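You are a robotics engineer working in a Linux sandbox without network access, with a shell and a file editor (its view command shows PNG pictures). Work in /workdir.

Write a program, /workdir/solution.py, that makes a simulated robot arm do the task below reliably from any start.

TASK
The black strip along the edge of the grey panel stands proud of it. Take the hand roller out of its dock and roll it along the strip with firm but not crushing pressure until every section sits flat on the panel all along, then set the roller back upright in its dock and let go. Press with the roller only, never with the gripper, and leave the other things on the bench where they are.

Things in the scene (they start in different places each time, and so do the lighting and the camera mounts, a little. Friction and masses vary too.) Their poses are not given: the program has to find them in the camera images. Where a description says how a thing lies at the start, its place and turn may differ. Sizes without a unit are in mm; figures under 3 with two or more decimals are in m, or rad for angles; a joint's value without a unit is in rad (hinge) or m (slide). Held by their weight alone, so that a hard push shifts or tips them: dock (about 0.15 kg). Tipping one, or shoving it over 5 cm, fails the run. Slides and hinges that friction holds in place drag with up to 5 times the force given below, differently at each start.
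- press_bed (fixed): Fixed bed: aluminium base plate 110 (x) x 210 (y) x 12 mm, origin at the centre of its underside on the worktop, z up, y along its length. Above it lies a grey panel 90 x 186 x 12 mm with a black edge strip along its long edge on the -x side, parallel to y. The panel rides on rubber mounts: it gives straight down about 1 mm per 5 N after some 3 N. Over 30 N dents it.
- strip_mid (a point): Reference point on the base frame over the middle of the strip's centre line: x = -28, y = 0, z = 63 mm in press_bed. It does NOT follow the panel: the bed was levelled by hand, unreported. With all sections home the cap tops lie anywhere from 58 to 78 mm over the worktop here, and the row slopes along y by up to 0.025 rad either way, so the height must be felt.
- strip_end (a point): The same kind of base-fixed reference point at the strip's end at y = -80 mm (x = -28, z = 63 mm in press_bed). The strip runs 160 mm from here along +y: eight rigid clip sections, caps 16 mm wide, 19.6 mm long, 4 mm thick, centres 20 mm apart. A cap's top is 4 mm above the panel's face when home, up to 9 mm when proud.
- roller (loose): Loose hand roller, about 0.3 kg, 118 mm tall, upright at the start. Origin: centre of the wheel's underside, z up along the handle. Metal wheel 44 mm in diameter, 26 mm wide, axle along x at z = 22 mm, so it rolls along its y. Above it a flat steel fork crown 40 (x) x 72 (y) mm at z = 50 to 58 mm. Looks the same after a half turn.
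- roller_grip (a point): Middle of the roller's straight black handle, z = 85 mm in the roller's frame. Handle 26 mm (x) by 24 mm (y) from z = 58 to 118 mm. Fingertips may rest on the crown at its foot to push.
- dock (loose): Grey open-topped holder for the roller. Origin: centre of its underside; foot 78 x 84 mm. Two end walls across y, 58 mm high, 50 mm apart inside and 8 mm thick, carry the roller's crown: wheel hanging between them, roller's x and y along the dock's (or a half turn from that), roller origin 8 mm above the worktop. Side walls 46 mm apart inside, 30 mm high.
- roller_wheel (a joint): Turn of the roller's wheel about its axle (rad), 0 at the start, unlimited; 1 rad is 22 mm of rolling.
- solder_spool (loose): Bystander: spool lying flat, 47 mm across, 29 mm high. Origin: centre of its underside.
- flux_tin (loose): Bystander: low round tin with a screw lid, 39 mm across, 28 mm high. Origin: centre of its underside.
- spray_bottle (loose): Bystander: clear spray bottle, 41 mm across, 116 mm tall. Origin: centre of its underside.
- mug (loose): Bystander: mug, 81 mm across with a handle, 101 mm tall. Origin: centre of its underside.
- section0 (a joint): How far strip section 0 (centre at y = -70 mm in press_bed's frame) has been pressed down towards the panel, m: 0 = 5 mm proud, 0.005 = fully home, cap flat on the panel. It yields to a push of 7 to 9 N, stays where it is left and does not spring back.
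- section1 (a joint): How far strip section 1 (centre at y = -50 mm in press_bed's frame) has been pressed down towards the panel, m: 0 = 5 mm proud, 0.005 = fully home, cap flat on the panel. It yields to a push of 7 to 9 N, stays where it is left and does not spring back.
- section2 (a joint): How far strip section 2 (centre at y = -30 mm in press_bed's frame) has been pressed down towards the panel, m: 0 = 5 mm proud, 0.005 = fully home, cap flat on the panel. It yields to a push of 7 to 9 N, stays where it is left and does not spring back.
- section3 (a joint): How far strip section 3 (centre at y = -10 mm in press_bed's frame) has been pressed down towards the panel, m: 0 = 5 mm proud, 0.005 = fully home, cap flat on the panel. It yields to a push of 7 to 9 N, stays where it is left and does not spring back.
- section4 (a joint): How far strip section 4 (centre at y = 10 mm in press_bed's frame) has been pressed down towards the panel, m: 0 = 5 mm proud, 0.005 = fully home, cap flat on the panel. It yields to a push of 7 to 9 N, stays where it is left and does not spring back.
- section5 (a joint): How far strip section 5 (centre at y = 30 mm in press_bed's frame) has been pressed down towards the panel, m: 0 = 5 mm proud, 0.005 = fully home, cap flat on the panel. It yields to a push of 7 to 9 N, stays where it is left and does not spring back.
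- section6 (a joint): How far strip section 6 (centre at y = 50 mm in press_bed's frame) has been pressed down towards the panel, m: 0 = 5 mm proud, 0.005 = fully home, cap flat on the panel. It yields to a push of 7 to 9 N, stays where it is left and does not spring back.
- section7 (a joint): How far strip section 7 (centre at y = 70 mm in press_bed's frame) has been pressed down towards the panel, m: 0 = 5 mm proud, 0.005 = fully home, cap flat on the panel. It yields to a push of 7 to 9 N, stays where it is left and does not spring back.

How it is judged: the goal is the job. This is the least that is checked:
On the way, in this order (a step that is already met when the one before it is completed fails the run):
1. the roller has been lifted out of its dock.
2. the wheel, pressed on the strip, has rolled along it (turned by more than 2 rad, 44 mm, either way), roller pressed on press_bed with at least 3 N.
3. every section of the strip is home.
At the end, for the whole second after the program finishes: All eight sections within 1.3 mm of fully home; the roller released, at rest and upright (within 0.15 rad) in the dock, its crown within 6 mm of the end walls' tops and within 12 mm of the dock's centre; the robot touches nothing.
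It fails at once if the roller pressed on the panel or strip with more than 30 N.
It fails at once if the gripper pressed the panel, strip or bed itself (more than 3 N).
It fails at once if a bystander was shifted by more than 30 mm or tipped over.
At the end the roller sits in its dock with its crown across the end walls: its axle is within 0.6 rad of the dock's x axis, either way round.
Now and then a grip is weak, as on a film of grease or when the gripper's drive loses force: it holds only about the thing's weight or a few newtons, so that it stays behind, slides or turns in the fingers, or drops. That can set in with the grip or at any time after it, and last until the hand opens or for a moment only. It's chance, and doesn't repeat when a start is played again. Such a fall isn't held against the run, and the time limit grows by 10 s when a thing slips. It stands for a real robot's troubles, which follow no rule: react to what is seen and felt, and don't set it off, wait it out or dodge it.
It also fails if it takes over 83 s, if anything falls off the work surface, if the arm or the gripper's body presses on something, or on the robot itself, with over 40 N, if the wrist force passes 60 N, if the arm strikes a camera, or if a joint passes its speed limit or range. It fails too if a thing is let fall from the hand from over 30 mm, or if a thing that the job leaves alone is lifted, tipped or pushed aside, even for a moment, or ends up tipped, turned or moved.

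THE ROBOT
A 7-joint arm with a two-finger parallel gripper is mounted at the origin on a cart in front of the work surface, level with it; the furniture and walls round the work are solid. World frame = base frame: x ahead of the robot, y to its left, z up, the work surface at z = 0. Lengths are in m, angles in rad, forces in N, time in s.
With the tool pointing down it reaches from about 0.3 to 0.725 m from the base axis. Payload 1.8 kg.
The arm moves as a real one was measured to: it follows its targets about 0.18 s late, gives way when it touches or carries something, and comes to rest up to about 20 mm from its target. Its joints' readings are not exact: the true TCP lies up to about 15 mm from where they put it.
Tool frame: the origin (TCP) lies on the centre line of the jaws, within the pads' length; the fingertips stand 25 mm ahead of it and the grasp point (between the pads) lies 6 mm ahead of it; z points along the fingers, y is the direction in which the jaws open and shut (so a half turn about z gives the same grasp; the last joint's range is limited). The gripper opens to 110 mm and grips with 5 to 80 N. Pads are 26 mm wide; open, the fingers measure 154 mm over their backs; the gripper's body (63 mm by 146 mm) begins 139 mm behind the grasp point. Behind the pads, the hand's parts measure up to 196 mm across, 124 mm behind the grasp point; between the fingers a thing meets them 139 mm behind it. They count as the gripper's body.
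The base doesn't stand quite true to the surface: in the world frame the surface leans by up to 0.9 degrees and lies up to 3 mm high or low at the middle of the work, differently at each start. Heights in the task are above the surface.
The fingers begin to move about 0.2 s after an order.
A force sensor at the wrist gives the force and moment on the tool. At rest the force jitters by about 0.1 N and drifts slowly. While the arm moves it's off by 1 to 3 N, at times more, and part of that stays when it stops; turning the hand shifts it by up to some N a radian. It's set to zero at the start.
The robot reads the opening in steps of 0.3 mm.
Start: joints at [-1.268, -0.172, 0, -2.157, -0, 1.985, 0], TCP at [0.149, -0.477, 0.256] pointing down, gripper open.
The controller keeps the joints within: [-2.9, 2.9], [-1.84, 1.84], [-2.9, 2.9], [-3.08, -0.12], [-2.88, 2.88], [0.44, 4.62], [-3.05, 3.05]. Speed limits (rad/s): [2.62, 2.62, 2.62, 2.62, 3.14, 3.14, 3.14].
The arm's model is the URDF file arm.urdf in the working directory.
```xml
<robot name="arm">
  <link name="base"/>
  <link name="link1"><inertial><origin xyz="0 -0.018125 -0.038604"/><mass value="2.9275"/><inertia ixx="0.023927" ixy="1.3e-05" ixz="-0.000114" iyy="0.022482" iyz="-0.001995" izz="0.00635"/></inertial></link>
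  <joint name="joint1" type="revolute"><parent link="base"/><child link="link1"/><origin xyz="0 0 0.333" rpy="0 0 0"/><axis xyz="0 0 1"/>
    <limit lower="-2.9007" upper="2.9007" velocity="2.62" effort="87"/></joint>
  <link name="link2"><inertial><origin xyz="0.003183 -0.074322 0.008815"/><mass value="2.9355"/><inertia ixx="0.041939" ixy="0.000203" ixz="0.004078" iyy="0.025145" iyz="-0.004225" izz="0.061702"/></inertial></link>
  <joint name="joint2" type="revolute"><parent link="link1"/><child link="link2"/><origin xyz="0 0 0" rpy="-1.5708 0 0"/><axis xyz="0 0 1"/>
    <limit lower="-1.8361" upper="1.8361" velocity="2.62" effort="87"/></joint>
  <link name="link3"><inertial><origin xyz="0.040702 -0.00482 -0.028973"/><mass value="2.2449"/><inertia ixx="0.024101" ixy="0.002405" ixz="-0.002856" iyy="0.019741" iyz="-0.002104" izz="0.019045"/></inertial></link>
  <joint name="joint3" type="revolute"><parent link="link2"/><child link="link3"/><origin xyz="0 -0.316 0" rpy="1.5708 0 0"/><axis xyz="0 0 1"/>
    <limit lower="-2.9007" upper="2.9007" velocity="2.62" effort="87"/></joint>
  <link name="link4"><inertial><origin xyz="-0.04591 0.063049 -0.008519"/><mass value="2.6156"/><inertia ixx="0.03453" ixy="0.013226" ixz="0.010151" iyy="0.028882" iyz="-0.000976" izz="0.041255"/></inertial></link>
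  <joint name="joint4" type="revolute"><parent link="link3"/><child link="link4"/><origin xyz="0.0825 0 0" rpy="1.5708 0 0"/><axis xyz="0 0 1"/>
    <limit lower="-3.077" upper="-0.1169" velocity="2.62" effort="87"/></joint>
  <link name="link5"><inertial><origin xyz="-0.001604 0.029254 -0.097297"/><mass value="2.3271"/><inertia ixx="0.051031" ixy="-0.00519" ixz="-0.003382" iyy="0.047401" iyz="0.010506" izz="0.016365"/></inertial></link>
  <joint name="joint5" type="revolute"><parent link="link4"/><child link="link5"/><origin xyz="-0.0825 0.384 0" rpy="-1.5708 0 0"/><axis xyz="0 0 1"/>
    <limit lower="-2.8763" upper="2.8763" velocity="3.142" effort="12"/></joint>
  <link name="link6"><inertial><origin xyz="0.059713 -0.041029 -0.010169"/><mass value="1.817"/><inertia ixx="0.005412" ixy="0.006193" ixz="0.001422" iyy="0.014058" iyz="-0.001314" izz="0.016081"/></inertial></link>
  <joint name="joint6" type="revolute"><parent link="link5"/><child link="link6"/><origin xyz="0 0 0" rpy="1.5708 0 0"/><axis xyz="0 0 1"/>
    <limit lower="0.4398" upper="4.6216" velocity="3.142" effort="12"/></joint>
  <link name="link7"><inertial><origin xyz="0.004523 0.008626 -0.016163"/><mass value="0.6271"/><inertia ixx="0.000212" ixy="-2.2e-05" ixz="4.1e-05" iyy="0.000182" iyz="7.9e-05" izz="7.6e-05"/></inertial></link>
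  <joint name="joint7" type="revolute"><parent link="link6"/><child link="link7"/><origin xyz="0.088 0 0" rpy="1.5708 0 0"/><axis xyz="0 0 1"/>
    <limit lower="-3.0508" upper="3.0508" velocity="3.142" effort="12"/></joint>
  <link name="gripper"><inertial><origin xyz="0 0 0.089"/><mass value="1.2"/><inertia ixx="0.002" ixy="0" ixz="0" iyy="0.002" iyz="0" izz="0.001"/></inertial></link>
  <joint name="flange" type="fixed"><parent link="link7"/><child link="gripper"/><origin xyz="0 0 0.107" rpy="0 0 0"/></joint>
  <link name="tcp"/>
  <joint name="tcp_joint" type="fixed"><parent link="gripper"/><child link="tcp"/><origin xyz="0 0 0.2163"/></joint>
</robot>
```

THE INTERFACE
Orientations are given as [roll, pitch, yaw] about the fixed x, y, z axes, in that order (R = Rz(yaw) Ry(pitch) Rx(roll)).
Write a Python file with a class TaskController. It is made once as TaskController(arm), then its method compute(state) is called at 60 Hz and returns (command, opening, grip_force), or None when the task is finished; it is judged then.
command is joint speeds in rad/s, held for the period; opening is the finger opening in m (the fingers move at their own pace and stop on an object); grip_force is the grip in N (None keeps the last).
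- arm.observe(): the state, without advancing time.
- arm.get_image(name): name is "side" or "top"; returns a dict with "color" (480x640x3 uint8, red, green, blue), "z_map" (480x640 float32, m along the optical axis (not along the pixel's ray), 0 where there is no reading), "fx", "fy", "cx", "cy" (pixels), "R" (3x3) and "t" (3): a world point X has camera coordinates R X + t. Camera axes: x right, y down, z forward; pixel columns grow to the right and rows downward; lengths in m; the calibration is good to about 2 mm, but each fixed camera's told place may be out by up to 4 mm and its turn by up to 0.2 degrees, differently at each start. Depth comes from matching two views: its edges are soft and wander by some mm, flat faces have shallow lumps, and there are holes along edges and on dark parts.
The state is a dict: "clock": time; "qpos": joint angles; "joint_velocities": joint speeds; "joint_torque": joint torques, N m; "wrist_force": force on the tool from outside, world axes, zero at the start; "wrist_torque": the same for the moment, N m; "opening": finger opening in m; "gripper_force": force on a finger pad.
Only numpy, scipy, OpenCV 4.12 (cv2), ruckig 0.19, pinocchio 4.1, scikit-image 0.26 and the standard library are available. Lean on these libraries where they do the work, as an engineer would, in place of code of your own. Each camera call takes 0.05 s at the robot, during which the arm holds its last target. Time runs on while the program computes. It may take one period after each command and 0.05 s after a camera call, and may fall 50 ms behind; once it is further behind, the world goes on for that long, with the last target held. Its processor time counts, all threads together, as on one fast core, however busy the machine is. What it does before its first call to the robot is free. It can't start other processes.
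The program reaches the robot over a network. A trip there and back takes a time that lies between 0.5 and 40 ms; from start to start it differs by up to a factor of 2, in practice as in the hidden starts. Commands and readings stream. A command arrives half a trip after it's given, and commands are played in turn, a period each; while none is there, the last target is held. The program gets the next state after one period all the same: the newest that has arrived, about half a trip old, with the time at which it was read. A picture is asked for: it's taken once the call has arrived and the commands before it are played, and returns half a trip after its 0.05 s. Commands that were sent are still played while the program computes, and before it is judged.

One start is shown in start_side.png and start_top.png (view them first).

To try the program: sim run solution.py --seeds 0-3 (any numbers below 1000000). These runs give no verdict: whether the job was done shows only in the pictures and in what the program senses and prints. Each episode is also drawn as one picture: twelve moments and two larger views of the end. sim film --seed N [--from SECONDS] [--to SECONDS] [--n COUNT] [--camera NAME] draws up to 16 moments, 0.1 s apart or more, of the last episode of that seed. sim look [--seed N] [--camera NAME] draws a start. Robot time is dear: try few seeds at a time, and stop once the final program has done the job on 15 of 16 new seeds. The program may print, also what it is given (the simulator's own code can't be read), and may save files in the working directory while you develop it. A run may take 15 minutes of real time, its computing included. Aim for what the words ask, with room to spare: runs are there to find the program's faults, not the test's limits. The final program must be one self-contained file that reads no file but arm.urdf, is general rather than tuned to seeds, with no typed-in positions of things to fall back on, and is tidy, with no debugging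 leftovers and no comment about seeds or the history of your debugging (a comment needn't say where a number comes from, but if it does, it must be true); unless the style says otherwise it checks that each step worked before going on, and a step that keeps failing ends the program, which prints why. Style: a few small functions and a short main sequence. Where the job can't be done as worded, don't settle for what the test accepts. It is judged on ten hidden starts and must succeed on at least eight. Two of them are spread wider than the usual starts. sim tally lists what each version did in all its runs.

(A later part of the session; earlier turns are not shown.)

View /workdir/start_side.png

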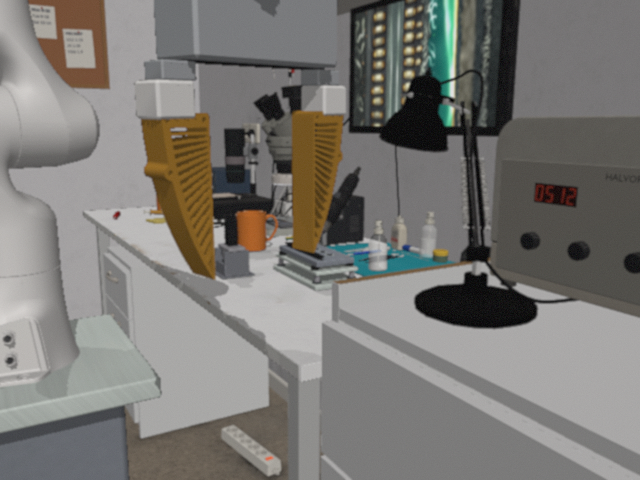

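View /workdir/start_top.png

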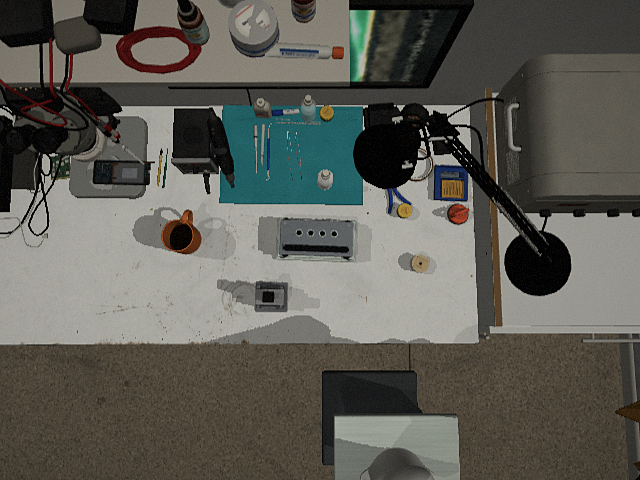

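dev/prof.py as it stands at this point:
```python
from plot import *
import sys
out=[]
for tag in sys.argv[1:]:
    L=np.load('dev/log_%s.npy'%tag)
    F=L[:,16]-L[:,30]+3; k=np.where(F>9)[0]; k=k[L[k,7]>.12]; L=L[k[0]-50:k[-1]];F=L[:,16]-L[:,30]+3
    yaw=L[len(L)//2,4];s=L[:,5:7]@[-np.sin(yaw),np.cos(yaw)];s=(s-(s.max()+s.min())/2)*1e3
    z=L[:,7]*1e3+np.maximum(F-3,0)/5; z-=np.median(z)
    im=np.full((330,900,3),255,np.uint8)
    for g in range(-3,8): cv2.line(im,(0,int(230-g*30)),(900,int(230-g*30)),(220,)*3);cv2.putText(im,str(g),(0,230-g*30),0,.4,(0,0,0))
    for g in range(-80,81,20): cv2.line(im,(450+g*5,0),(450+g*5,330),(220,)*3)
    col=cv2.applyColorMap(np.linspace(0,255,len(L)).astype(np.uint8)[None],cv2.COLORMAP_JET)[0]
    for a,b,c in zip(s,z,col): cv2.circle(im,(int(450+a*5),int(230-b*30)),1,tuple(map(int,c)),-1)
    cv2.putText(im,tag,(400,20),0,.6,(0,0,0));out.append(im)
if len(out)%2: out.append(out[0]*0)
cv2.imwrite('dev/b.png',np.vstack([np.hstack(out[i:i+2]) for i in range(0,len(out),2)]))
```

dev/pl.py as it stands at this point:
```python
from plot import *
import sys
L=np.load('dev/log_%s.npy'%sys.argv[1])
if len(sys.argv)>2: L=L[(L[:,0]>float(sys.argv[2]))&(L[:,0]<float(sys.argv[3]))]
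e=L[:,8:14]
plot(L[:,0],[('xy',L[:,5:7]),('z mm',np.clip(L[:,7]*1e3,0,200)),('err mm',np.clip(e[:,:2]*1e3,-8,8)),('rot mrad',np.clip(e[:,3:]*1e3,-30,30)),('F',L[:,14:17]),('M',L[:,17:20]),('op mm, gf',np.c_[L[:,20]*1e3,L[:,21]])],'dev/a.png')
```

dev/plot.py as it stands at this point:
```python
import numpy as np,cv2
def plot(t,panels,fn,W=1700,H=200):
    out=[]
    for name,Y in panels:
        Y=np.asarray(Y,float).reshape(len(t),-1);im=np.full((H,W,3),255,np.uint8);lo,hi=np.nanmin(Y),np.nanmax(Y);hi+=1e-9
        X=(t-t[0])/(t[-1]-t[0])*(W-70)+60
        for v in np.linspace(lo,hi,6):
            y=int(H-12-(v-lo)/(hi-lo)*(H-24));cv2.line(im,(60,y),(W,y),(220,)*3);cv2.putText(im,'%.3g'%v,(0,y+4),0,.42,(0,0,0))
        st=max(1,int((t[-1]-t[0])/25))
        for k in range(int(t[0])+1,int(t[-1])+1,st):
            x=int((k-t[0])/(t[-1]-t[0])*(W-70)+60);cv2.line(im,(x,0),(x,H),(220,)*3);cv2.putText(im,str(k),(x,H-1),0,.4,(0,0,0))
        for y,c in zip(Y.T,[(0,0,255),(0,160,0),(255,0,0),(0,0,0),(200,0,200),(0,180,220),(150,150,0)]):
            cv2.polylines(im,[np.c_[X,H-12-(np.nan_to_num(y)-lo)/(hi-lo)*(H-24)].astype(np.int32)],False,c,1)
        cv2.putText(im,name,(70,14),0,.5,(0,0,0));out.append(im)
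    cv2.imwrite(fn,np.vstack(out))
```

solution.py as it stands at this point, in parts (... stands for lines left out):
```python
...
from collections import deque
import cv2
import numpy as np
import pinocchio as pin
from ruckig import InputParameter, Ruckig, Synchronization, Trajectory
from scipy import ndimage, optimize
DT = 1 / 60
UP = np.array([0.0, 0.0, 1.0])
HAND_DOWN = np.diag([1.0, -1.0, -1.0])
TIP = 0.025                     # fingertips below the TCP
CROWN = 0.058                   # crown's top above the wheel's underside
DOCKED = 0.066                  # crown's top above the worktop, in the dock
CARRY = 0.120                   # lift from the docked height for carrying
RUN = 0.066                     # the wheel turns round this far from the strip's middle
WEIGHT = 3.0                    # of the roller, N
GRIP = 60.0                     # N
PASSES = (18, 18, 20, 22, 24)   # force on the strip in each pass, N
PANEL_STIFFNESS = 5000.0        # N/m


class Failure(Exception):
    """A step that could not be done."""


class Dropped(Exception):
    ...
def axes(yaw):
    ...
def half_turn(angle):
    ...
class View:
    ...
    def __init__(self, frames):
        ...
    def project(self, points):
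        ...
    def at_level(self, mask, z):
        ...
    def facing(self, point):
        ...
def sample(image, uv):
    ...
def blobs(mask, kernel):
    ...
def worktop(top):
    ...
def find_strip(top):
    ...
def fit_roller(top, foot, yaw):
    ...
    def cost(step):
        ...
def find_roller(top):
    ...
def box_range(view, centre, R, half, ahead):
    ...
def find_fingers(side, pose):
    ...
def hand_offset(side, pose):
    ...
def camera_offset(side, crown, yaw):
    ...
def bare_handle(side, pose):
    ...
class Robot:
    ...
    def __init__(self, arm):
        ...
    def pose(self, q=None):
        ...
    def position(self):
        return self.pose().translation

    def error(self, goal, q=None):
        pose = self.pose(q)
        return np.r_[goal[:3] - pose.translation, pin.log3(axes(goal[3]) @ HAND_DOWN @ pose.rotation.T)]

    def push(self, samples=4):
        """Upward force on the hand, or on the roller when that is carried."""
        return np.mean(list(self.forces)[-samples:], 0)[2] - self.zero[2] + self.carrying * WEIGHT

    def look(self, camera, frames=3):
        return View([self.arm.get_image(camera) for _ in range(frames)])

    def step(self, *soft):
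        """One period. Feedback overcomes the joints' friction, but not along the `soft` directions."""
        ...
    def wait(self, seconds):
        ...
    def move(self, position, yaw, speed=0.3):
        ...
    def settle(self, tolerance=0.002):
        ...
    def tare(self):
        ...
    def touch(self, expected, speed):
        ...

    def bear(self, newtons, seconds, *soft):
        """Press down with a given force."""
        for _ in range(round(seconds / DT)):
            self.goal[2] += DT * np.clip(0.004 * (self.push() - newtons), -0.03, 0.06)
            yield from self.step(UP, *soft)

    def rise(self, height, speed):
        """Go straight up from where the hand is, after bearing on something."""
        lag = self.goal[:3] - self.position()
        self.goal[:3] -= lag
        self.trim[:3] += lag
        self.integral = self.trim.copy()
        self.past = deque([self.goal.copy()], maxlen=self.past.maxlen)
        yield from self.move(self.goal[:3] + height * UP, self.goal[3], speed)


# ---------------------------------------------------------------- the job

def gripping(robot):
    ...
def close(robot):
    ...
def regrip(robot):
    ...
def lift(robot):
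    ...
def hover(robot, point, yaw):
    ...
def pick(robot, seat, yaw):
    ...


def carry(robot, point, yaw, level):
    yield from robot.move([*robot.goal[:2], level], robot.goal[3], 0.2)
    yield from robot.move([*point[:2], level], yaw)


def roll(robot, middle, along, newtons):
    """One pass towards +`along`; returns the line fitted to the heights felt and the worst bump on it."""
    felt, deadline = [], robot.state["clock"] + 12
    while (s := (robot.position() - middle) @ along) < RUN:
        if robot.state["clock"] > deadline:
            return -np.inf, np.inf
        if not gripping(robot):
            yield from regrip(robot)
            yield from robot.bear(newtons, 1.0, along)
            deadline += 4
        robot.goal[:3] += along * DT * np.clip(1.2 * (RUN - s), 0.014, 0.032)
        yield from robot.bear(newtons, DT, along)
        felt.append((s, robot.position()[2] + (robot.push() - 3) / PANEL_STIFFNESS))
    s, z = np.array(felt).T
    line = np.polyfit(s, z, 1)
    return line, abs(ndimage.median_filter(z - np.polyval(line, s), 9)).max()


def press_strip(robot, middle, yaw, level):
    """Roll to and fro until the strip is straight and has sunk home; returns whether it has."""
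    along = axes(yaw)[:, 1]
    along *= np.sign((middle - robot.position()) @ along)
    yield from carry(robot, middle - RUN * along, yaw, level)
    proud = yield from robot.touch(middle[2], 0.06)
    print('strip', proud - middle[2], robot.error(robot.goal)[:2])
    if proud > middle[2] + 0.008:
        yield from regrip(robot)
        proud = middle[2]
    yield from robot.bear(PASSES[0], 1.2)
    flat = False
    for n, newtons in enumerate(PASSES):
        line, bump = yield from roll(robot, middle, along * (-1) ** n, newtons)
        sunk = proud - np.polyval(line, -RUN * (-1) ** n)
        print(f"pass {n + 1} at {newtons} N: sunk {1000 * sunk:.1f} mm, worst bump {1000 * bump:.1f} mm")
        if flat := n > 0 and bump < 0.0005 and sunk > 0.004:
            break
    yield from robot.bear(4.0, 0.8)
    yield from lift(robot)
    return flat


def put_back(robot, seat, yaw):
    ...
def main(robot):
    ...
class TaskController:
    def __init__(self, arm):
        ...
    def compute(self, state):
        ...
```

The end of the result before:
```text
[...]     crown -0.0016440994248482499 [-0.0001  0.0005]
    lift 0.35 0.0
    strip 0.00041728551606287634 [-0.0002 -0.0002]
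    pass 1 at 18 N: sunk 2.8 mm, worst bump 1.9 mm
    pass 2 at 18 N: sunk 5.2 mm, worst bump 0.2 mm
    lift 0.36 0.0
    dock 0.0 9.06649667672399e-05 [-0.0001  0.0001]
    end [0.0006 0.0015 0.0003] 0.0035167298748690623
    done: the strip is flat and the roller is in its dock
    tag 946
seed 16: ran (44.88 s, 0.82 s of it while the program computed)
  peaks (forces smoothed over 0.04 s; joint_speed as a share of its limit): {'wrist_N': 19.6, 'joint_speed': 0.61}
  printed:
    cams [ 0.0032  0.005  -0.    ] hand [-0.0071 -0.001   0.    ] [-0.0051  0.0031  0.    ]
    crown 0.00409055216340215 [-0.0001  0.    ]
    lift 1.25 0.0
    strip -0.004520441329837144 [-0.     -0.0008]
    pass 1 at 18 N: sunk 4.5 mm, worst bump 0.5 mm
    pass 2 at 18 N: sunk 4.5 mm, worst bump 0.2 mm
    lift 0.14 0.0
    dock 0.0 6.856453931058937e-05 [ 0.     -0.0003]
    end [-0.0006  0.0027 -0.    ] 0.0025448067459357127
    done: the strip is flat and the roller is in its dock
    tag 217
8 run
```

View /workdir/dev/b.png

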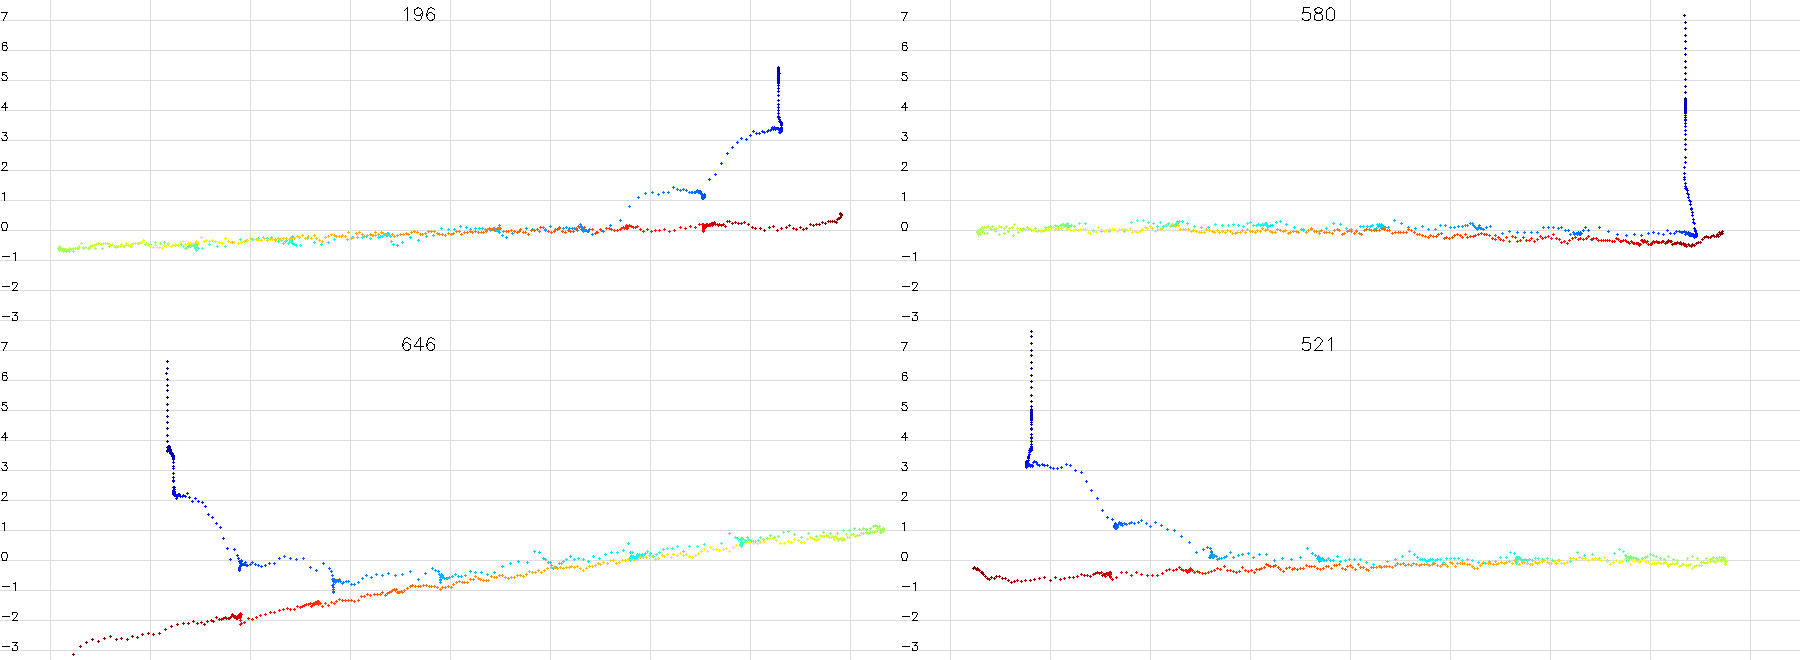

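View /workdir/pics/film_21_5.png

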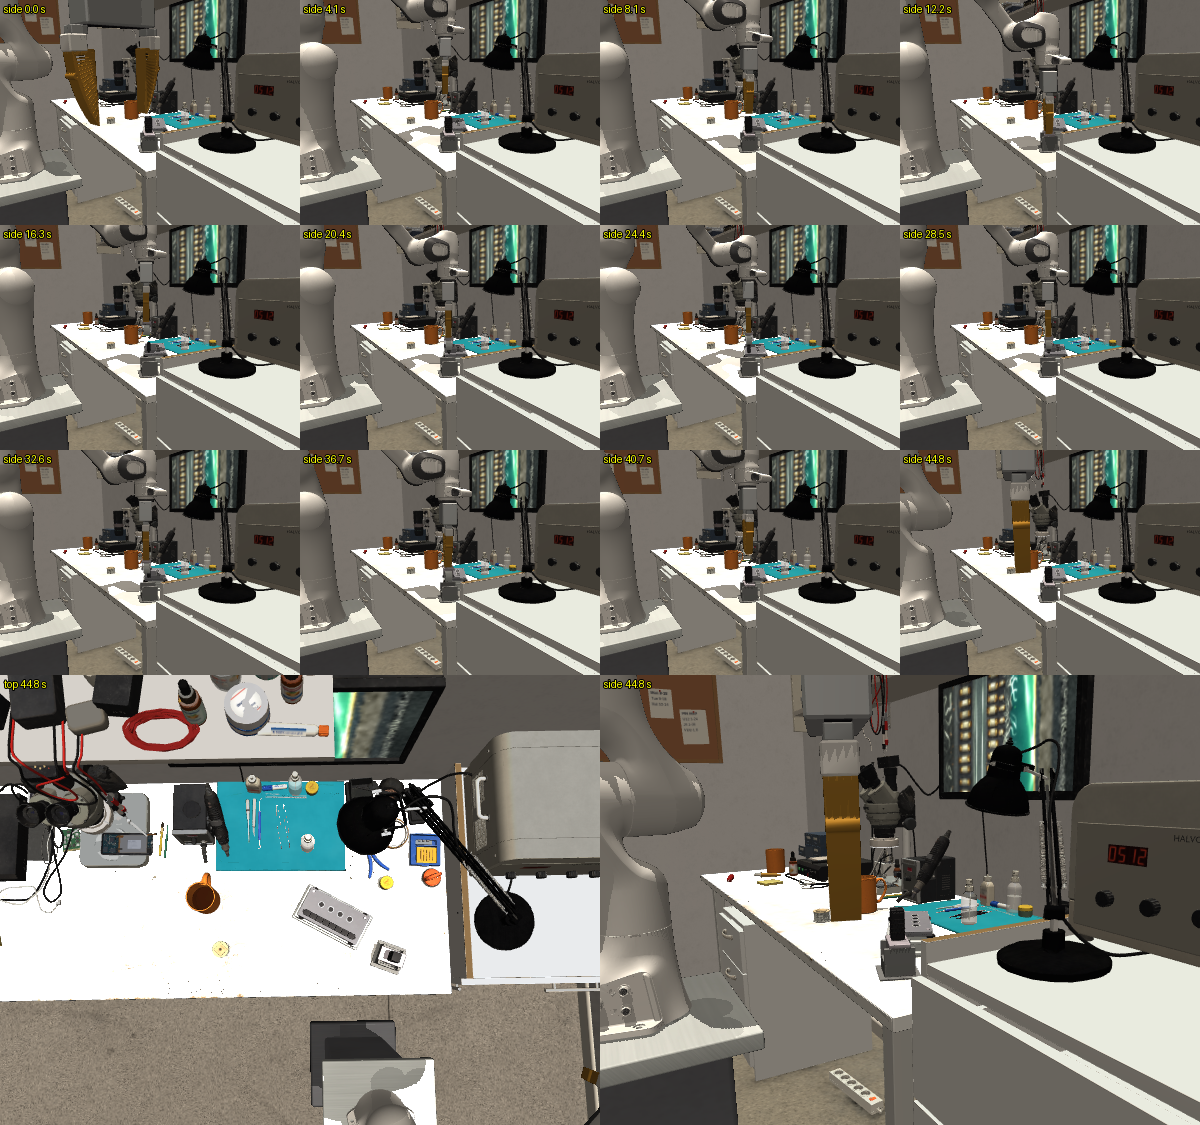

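```bash
cd /workdir; python dev/prof.py 464 770 351 575 629 636 946 217; python dev/pl.py 464 8 40; cat > dev/ov.py <<'E'
import numpy as np,sys
for tag in sys.argv[1:]:
    L=np.load('dev/log_%s.npy'%tag);F=L[:,14:17]-L[:,28:31]+[0,0,3]; k=np.where((F[:,2]>9)&(L[:,7]>.12)&(L[:,20]<.03))[0]
    yaw=L[k[len(k)//2],4];s=L[k,5:7]@[-np.sin(yaw),np.cos(yaw)];s=s-s[0];s*=np.sign(s.mean());s=s*1e3-66
    c=L[k,5:7]@[np.cos(yaw),np.sin(yaw)];c=(c-c[0])*1e3
    Fs=np.array([np.convolve(f,np.ones(2)/2,'same') for f in F.T]).T[k]
    print(tag,'s %.0f %.0f cross %.1f %.1f  Fz %.1f |F| %.1f gf %.0f %.0f'%(s.min(),s.max(),c.min(),c.max(),Fs[:,2].max(),np.linalg.norm(Fs,axis=1).max(),L[k,21].min(),L[k,21].max()), 'dock spike %.0f'%F[k[-1]+60:,2].max())
E
python dev/ov.py 196 580 646 521 464 770 351 575 629 636 946 217
```

View /workdir/dev/b.png

View /workdir/dev/a.png

```text
196 s -78 78 cross -2.4 5.5  Fz 20.1 |F| 20.3 gf 60 61 dock spike 7
580 s -74 76 cross -2.1 4.8  Fz 21.0 |F| 22.3 gf 61 61 dock spike 8
646 s -98 76 cross -1.0 2.1  Fz 21.3 |F| 22.2 gf 60 61 dock spike 10
521 s -78 73 cross -1.2 2.6  Fz 21.2 |F| 21.3 gf 60 61 dock spike 9
464 s -95 72 cross -2.6 1.5  Fz 20.7 |F| 21.8 gf 61 67 dock spike 5
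770 s -78 76 cross -3.4 2.2  Fz 20.9 |F| 21.2 gf 60 61 dock spike 6
351 s -73 77 cross -2.1 6.9  Fz 21.4 |F| 22.0 gf 60 61 dock spike 8
575 s -73 76 cross -3.2 5.5  Fz 20.7 |F| 21.3 gf 60 61 dock spike 8
629 s -77 75 cross -4.7 4.7  Fz 19.9 |F| 20.5 gf 61 62 dock spike 7
636 s -69 76 cross -3.7 5.3  Fz 22.0 |F| 23.6 gf 61 61 dock spike 7
946 s -84 75 cross -1.9 0.8  Fz 21.7 |F| 22.2 gf 60 61 dock spike 8
217 s -68 73 cross -3.6 8.7  Fz 22.8 |F| 23.1 gf 60 61 dock spike 8
```

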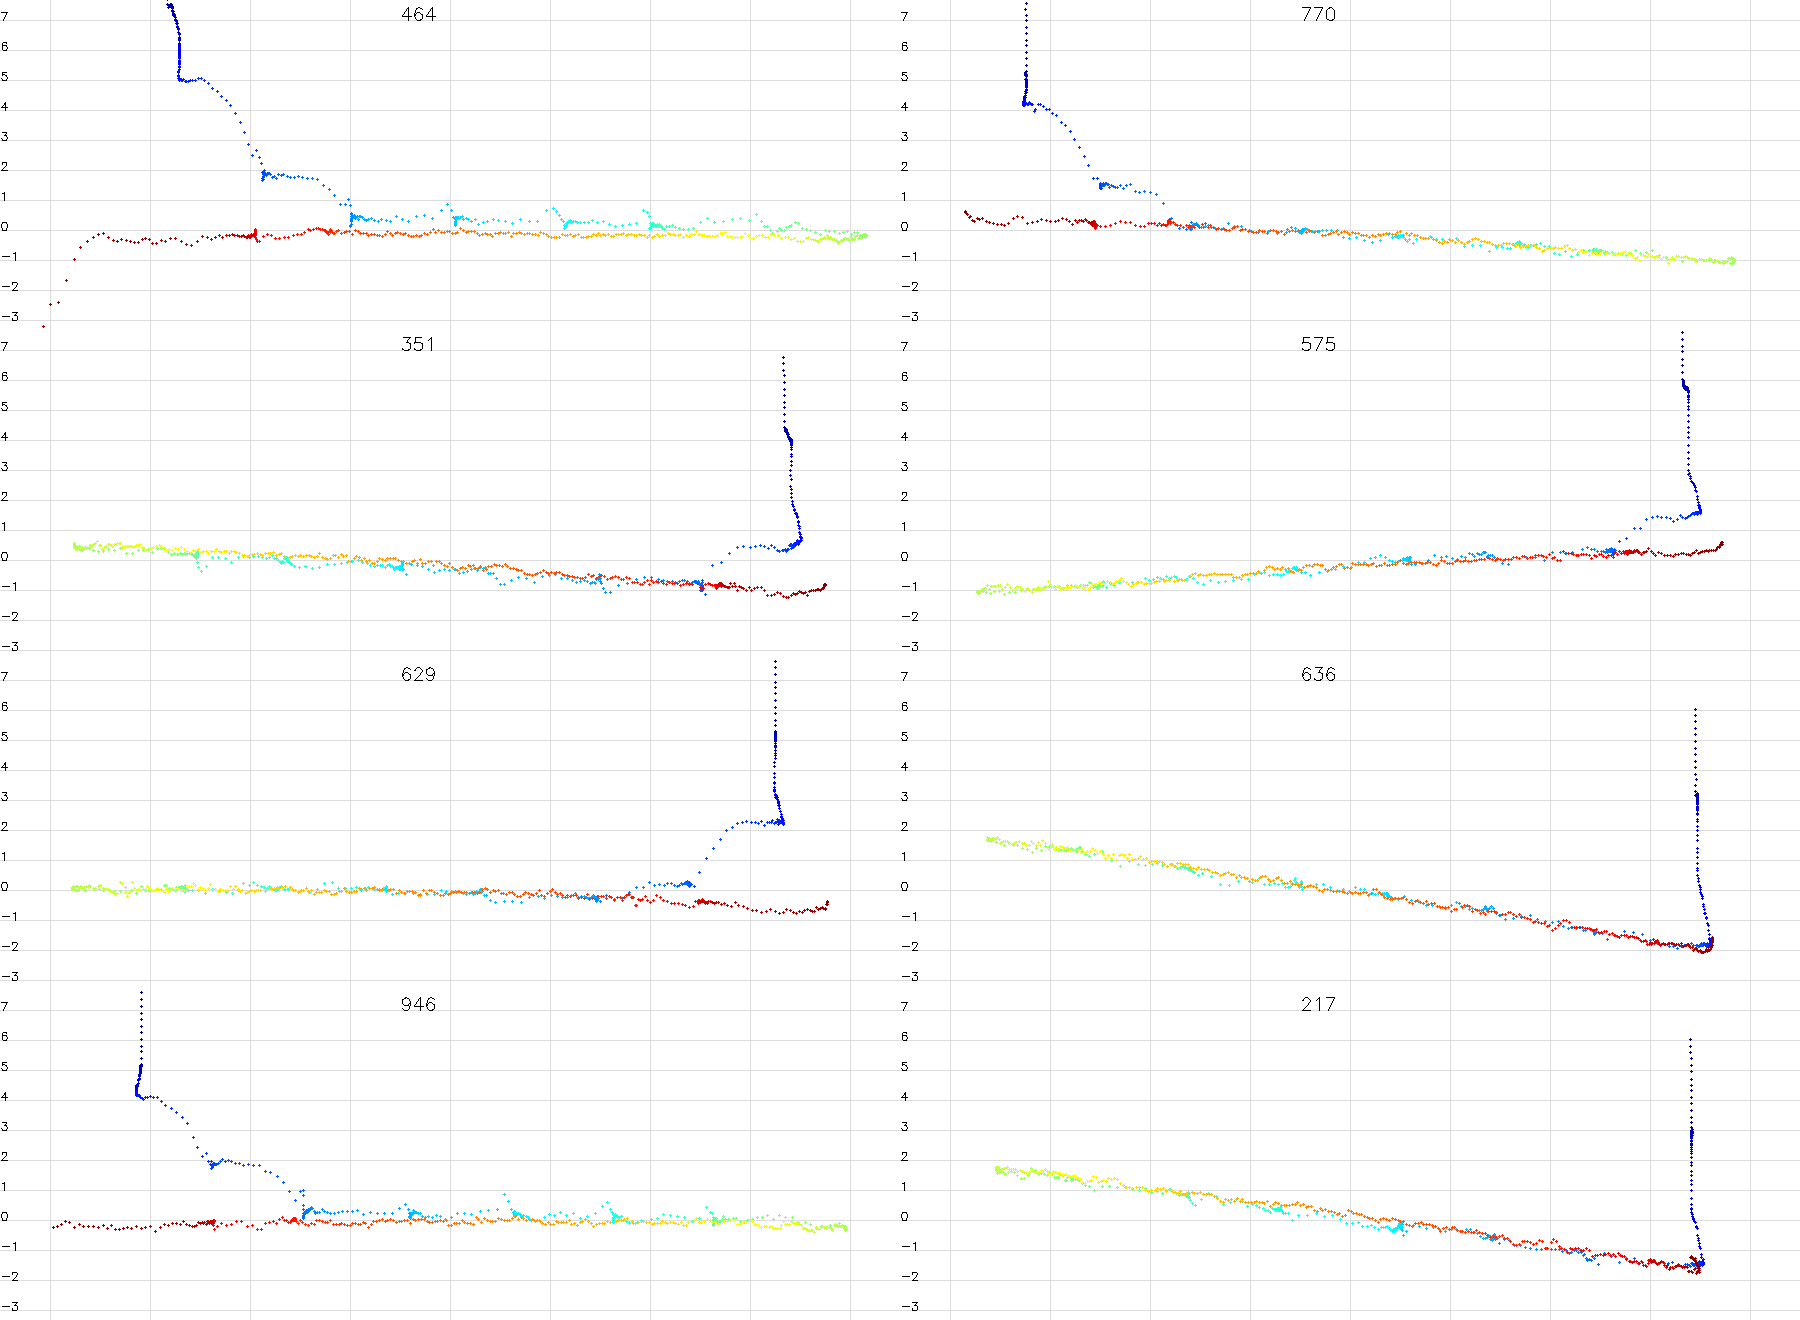

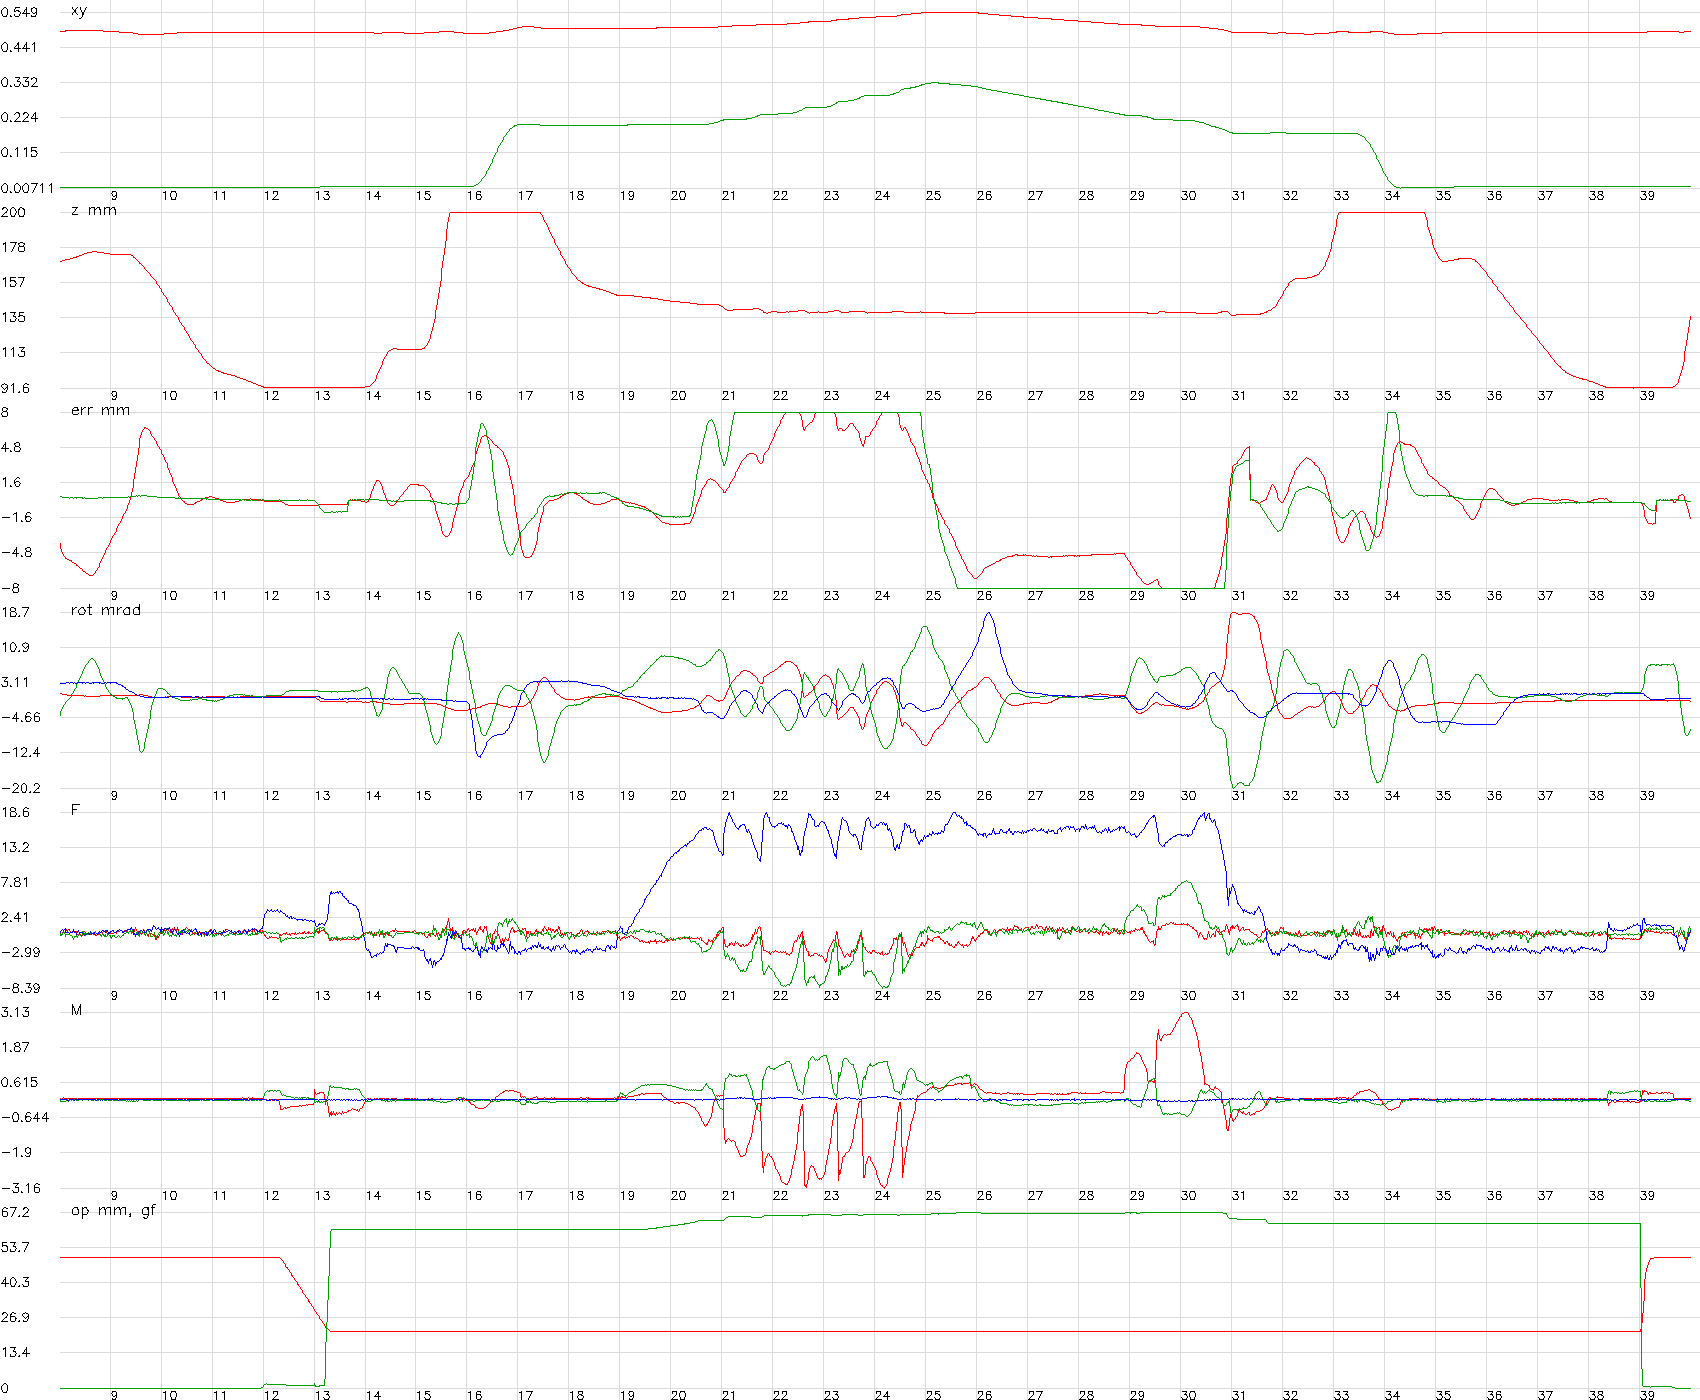

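```bash
cd /workdir; cat > dev/cr.py <<'E'
from plot import *
import sys
L=np.load('dev/log_%s.npy'%sys.argv[1]);F=L[:,14:17]-L[:,28:31]+[0,0,3]; k=np.where((F[:,2]>9)&(L[:,7]>.12)&(L[:,20]<.03))[0]
yaw=L[k[len(k)//2],4];print(yaw);L=L[k[0]-60:k[-1]+60];F=F[k[0]-60:k[-1]+60]
R=np.array([[np.cos(yaw),-np.sin(yaw)],[np.sin(yaw),np.cos(yaw)]])
p=(L[:,5:7]-L[0,1:3])@R*1e3;g=(L[:,1:3]-L[0,1:3])@R*1e3
plot(L[:,0],[('s',np.c_[p[:,1],g[:,1]]),('cross',np.c_[p[:,0],g[:,0]]),('trim',L[:,22:24]@R*1e3),('rot',np.c_[L[:,11:13]@R,L[:,13]]*1e3),('rtrim',np.c_[L[:,25:27]@R,L[:,27]]*1e3),('F',np.c_[F[:,:2]@R,F[:,2]]),('M',L[:,17:19]@R)],'dev/a.png')
E
python dev/cr.py 217
```

View /workdir/dev/a.png

```text
-0.19222812750080825
```

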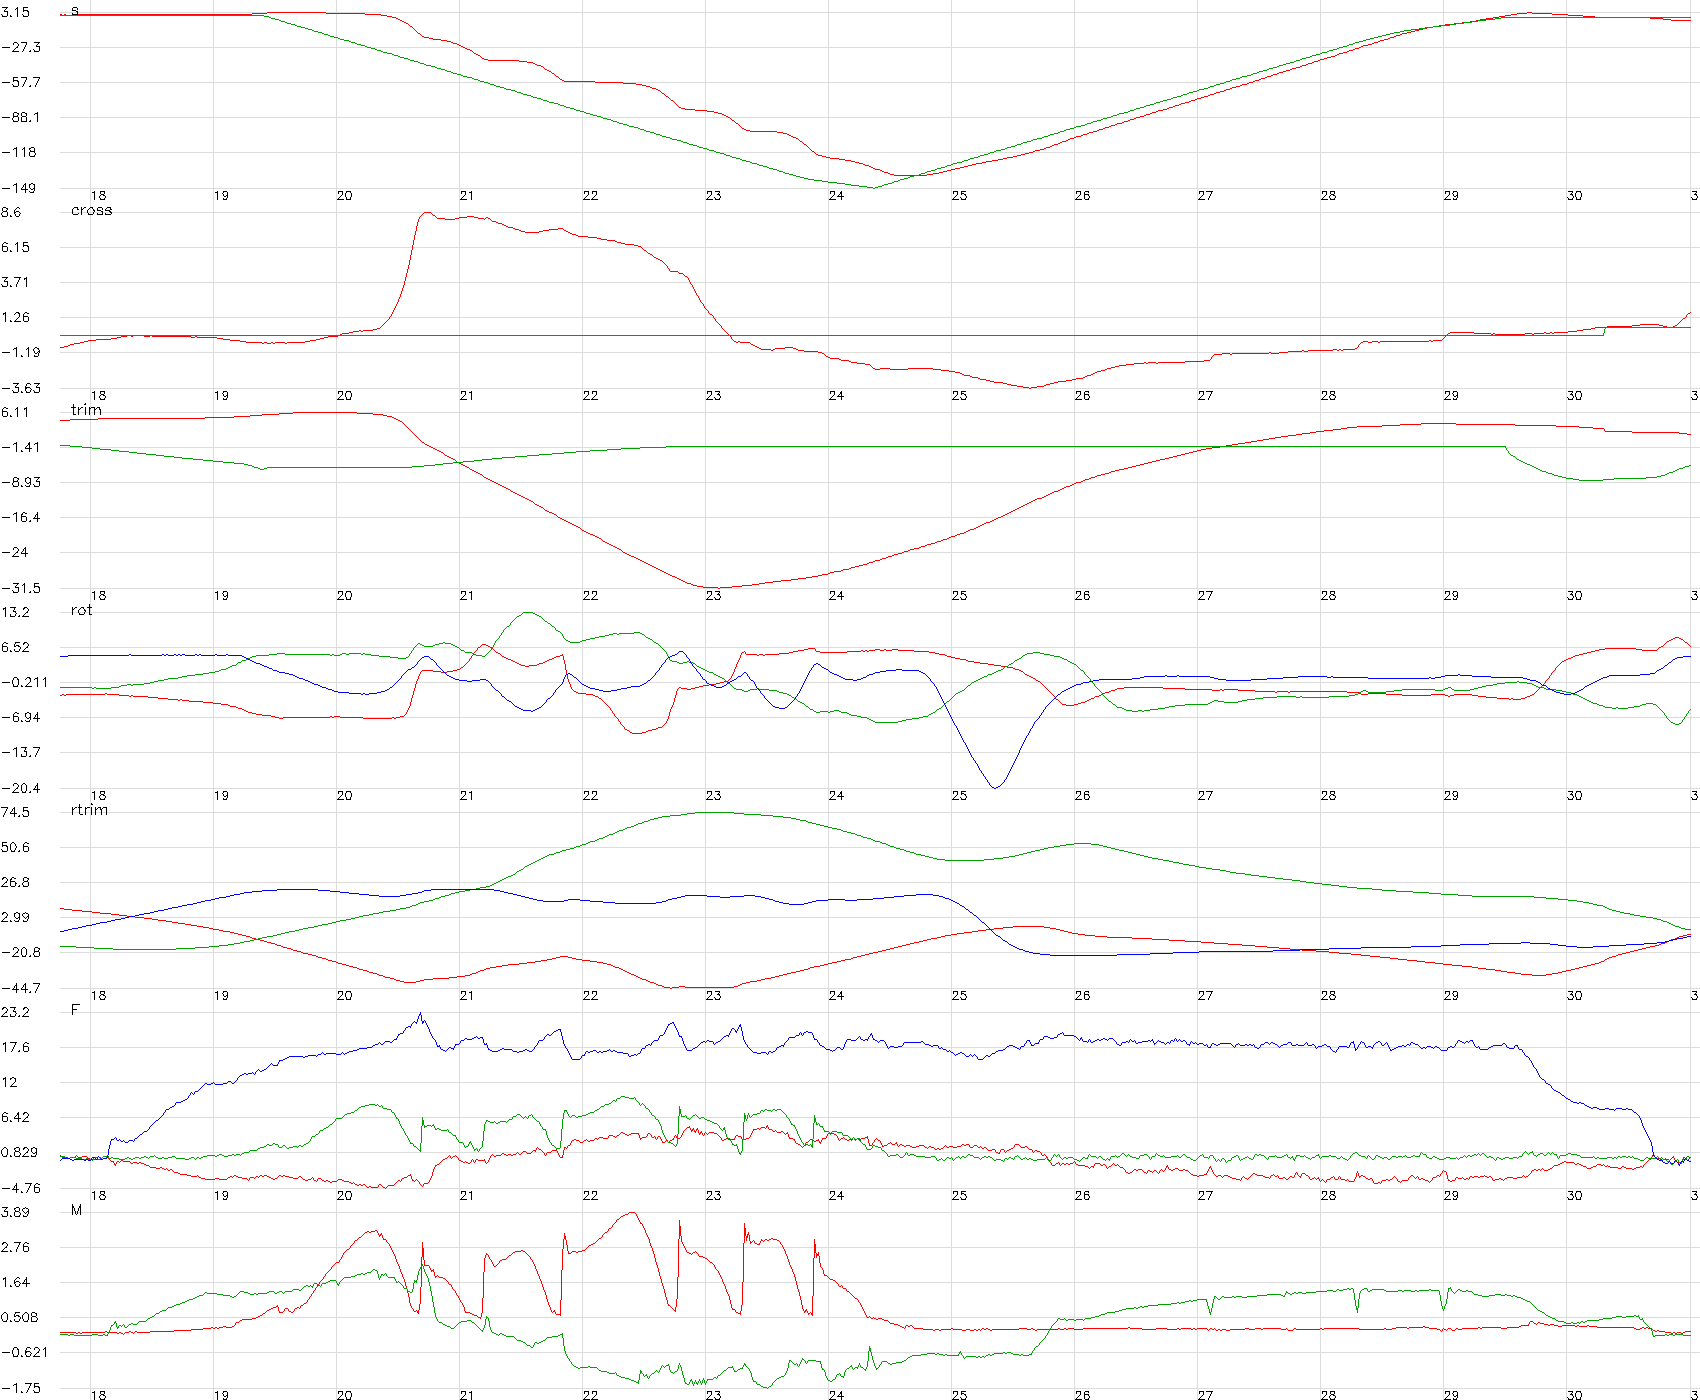

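```bash
cd /workdir; python - <<'E'
s=open('solution.py').read()
def rep(a,b):
    global s
    assert s.count(a)==1,a
    s=s.replace(a,b)
rep('''    def push(self, samples=4):
        """Upward force on the hand, or on the roller when that is carried."""
        return np.mean(list(self.forces)[-samples:], 0)[2] - self.zero[2] + self.carrying * WEIGHT
''','''    def force(self, samples=4):
        """Force from outside on the hand, or on the roller when that is carried."""
        return np.mean(list(self.forces)[-samples:], 0) - self.zero + self.carrying * WEIGHT * UP
''')
s=s.replace('.push()','.force()[2]').replace('.push(12)','.force(12)[2]')
rep('''        """Press down with a given force."""
        for _ in range(round(seconds / DT)):
''','''        """Press down with a given force, yielding to forces along the axle so that the wheel does not skid."""
        axle = axes(self.goal[3])[:, 0]
        for _ in range(round(seconds / DT)):
            self.integral[:3] += DT * 0.004 * axle * (axle @ self.force())
''')
rep('''    def rise(self, height, speed):
        """Go straight up from where the hand is, after bearing on something."""
        lag = self.goal[:3] - self.position()
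        self.goal[:3] -= lag
        self.trim[:3] += lag
        self.integral = self.trim.copy()
        self.past = deque([self.goal.copy()], maxlen=self.past.maxlen)
''','''    def anchor(self, direction):
        """Bring the goal back to the hand along a soft direction, without a jump in the command."""
        lead = direction * (direction @ (self.goal[:3] - self.position()))
        self.goal[:3] -= lead
        self.trim[:3] += lead
        self.integral[:3] += lead
        self.past = deque([self.goal.copy()], maxlen=self.past.maxlen)

    def rise(self, height, speed):
        """Go straight up after bearing on something."""
        self.anchor(UP)
''')
a=s.index('def roll(');b=s.index('def press_strip')
s=s[:a]+'''def roll(robot, middle, along, newtons):
    """One pass towards +`along`; returns the line fitted to the heights felt and the worst bump on it."""
    felt = []
    while (s := (robot.position() - middle) @ along) < RUN and len(felt) * DT < 10:
        if not gripping(robot):
            robot.anchor(along)
            yield from regrip(robot)
            yield from robot.bear(newtons, 1.2)
        robot.goal[:3] += along * DT * np.clip(1.2 * (RUN - s), 0.014, 0.032)
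        yield from robot.bear(newtons, DT, along)
        felt.append((s, robot.position()[2] + (robot.force()[2] - PANEL_PRELOAD) / PANEL_STIFFNESS))
    robot.goal[:3] -= 0.005 * along
    robot.anchor(along)
    places, heights = np.array(felt).T
    line = np.polyfit(places, heights, 1)
    bump = abs(ndimage.median_filter(heights - np.polyval(line, places), 9)).max()
    return line, bump if s >= RUN else np.inf


'''+s[b:]
rep("PANEL_STIFFNESS = 5000.0        # N/m","PANEL_PRELOAD = 3.0             # N\nPANEL_STIFFNESS = 5000.0        # N/m")
rep("(18, 18, 20, 22, 24)","(18, 18, 20, 22, 22)")
open('solution.py','w').write(s)
E
cat > dev/inject.py <<'E'

_B2=TaskController
_lift=lift; _n=[0]; _F=dict(mode=None)
def lift(robot):
    _n[0]+=1
    if MODE=='AB': _F['mode']='loose'
    if MODE=='C':
        z=robot.position()[2]; _F['mode']='loose'
        yield from robot.wait(0.4); yield from robot.rise(0.018,0.05); yield from robot.wait(0.3)
        _F['mode']=None; yield from robot.wait(0.5); yield from robot.rise(0.015,0.05); yield from robot.wait(0.5)
        print('inject: bare',bare_handle(robot.look('side',1),robot.pose())); return
    if MODE=='AB': yield from robot.bear(3,0.3)
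    yield from _lift(robot)
_roll=roll
def roll(robot,*a):
    _F.setdefault('t',robot.state['clock']+2.5)
    r=yield from _roll(robot,*a); return r
class TaskController(_B2):
    def compute(s,st):
        if MODE=='D' and _F.get('t',1e9)<st['clock']: _F['t']=1e9; _F['mode']='drive'
        if _F['mode']=='loose': st=dict(st,opening=0.022,gripper_force=60.)
        out=super().compute(st)
        if out is None: return out
        if out[1]>0.028: _F['mode']=None
        if _F['mode']=='loose': return out[0],0.0245,out[2]
        if _F['mode']=='drive': return out[0],out[1],5
        return out
E
inj(){ (cat solution.py dev/tail.py; echo "MODE='$1'"; cat dev/inject.py) > dev/inj_$1.py; sim run dev/inj_$1.py --seeds $2; }
inj AB 16; inj C 11; inj D 5
```

```text
seed 16: ran (55.72 s, 0.63 s of it while the program computed)
  peaks (forces smoothed over 0.04 s; joint_speed as a share of its limit): {'wrist_N': 19.96, 'joint_speed': 0.61}
  printed:
    cams [ 0.0023  0.0057 -0.    ] hand [-0.0072 -0.0017  0.    ] [-0.0058  0.0037  0.    ]
    crown 0.004119899142402461 [-0.0001 -0.    ]
    lift 4.44 0.019
    the grip is weak or has slipped: gripping again
    lift 1.55 0.0
    strip -0.0046274547244511965 [-0.0002 -0.0008]
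    pass 1 at 18 N: sunk 5.8 mm, worst bump 1.2 mm
    pass 2 at 18 N: sunk 6.7 mm, worst bump 0.2 mm
    lift 2.73 0.018000000000000002
    the grip is weak or has slipped: gripping again
    lift -0.51 0.0
    dock 0.0 0.0005857276473469342 [-0.0001  0.0001]
    end [-0.002   0.0041  0.0001] 0.00960384260758973
    done: the strip is flat and the roller is in its dock
    tag 217
seed 16 drawn, picture: /workdir/pics/film_30_16.png
1 run
seed 11: ran (60.41 s, 0.94 s of it while the program computed)
  peaks (forces smoothed over 0.04 s; joint_speed as a share of its limit): {'wrist_N': 18.76, 'joint_speed': 0.55}
  printed:
    cams [ 0.0059  0.0025 -0.    ] hand [-0.0039  0.0066  0.    ] [-0.0081  0.004   0.    ]
    crown 0.0028437935202126896 [-0.0002 -0.    ]
    inject: bare 0.0
    strip 0.01569960596138431 [0.0003 0.0007]
    the grip is weak or has slipped: gripping again
    the grip is weak or has slipped: gripping again
    pass 1 at 18 N: sunk 3.1 mm, worst bump 1.4 mm
    pass 2 at 18 N: sunk 5.0 mm, worst bump 0.2 mm
    inject: bare 0.0
    dock 0.0 0.012197614597387996 [-0.0003 -0.0001]
    dock 0.0 0.012299392614924465 [-0.0001  0.0001]
    dock 0.0 0.016913236559679745 [-0.0006  0.0001]
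    stopped: the roller does not go into its dock
    tag 464
seed 11 drawn, picture: /workdir/pics/film_31_11.png
1 run
seed 5: ran (48.75 s, 1.02 s of it while the program computed)
  peaks (forces smoothed over 0.04 s; joint_speed as a share of its limit): {'wrist_N': 18.78, 'joint_speed': 0.54}
  printed:
    cams [-0.0015 -0.0021  0.    ] hand [-0.0076  0.0023  0.    ] [-0.011   0.0027  0.    ]
    crown 0.004834475500267707 [-0.      0.0003]
    lift 0.28 0.0
    strip 0.0006887426536996144 [ 0.     -0.0003]
    the grip is weak or has slipped: gripping again
    pass 1 at 18 N: sunk 3.7 mm, worst bump 2.2 mm
    pass 2 at 18 N: sunk 5.5 mm, worst bump 0.4 mm
    lift -0.11 0.0
    dock 0.0 0.0003863079882518994 [-0.0002 -0.0001]
    end [0.0007 0.0003 0.0003] -0.03388854466062696
    done: the strip is flat and the roller is in its dock
    tag 646
seed 5 drawn, picture: /workdir/pics/film_32_5.png
1 run
```

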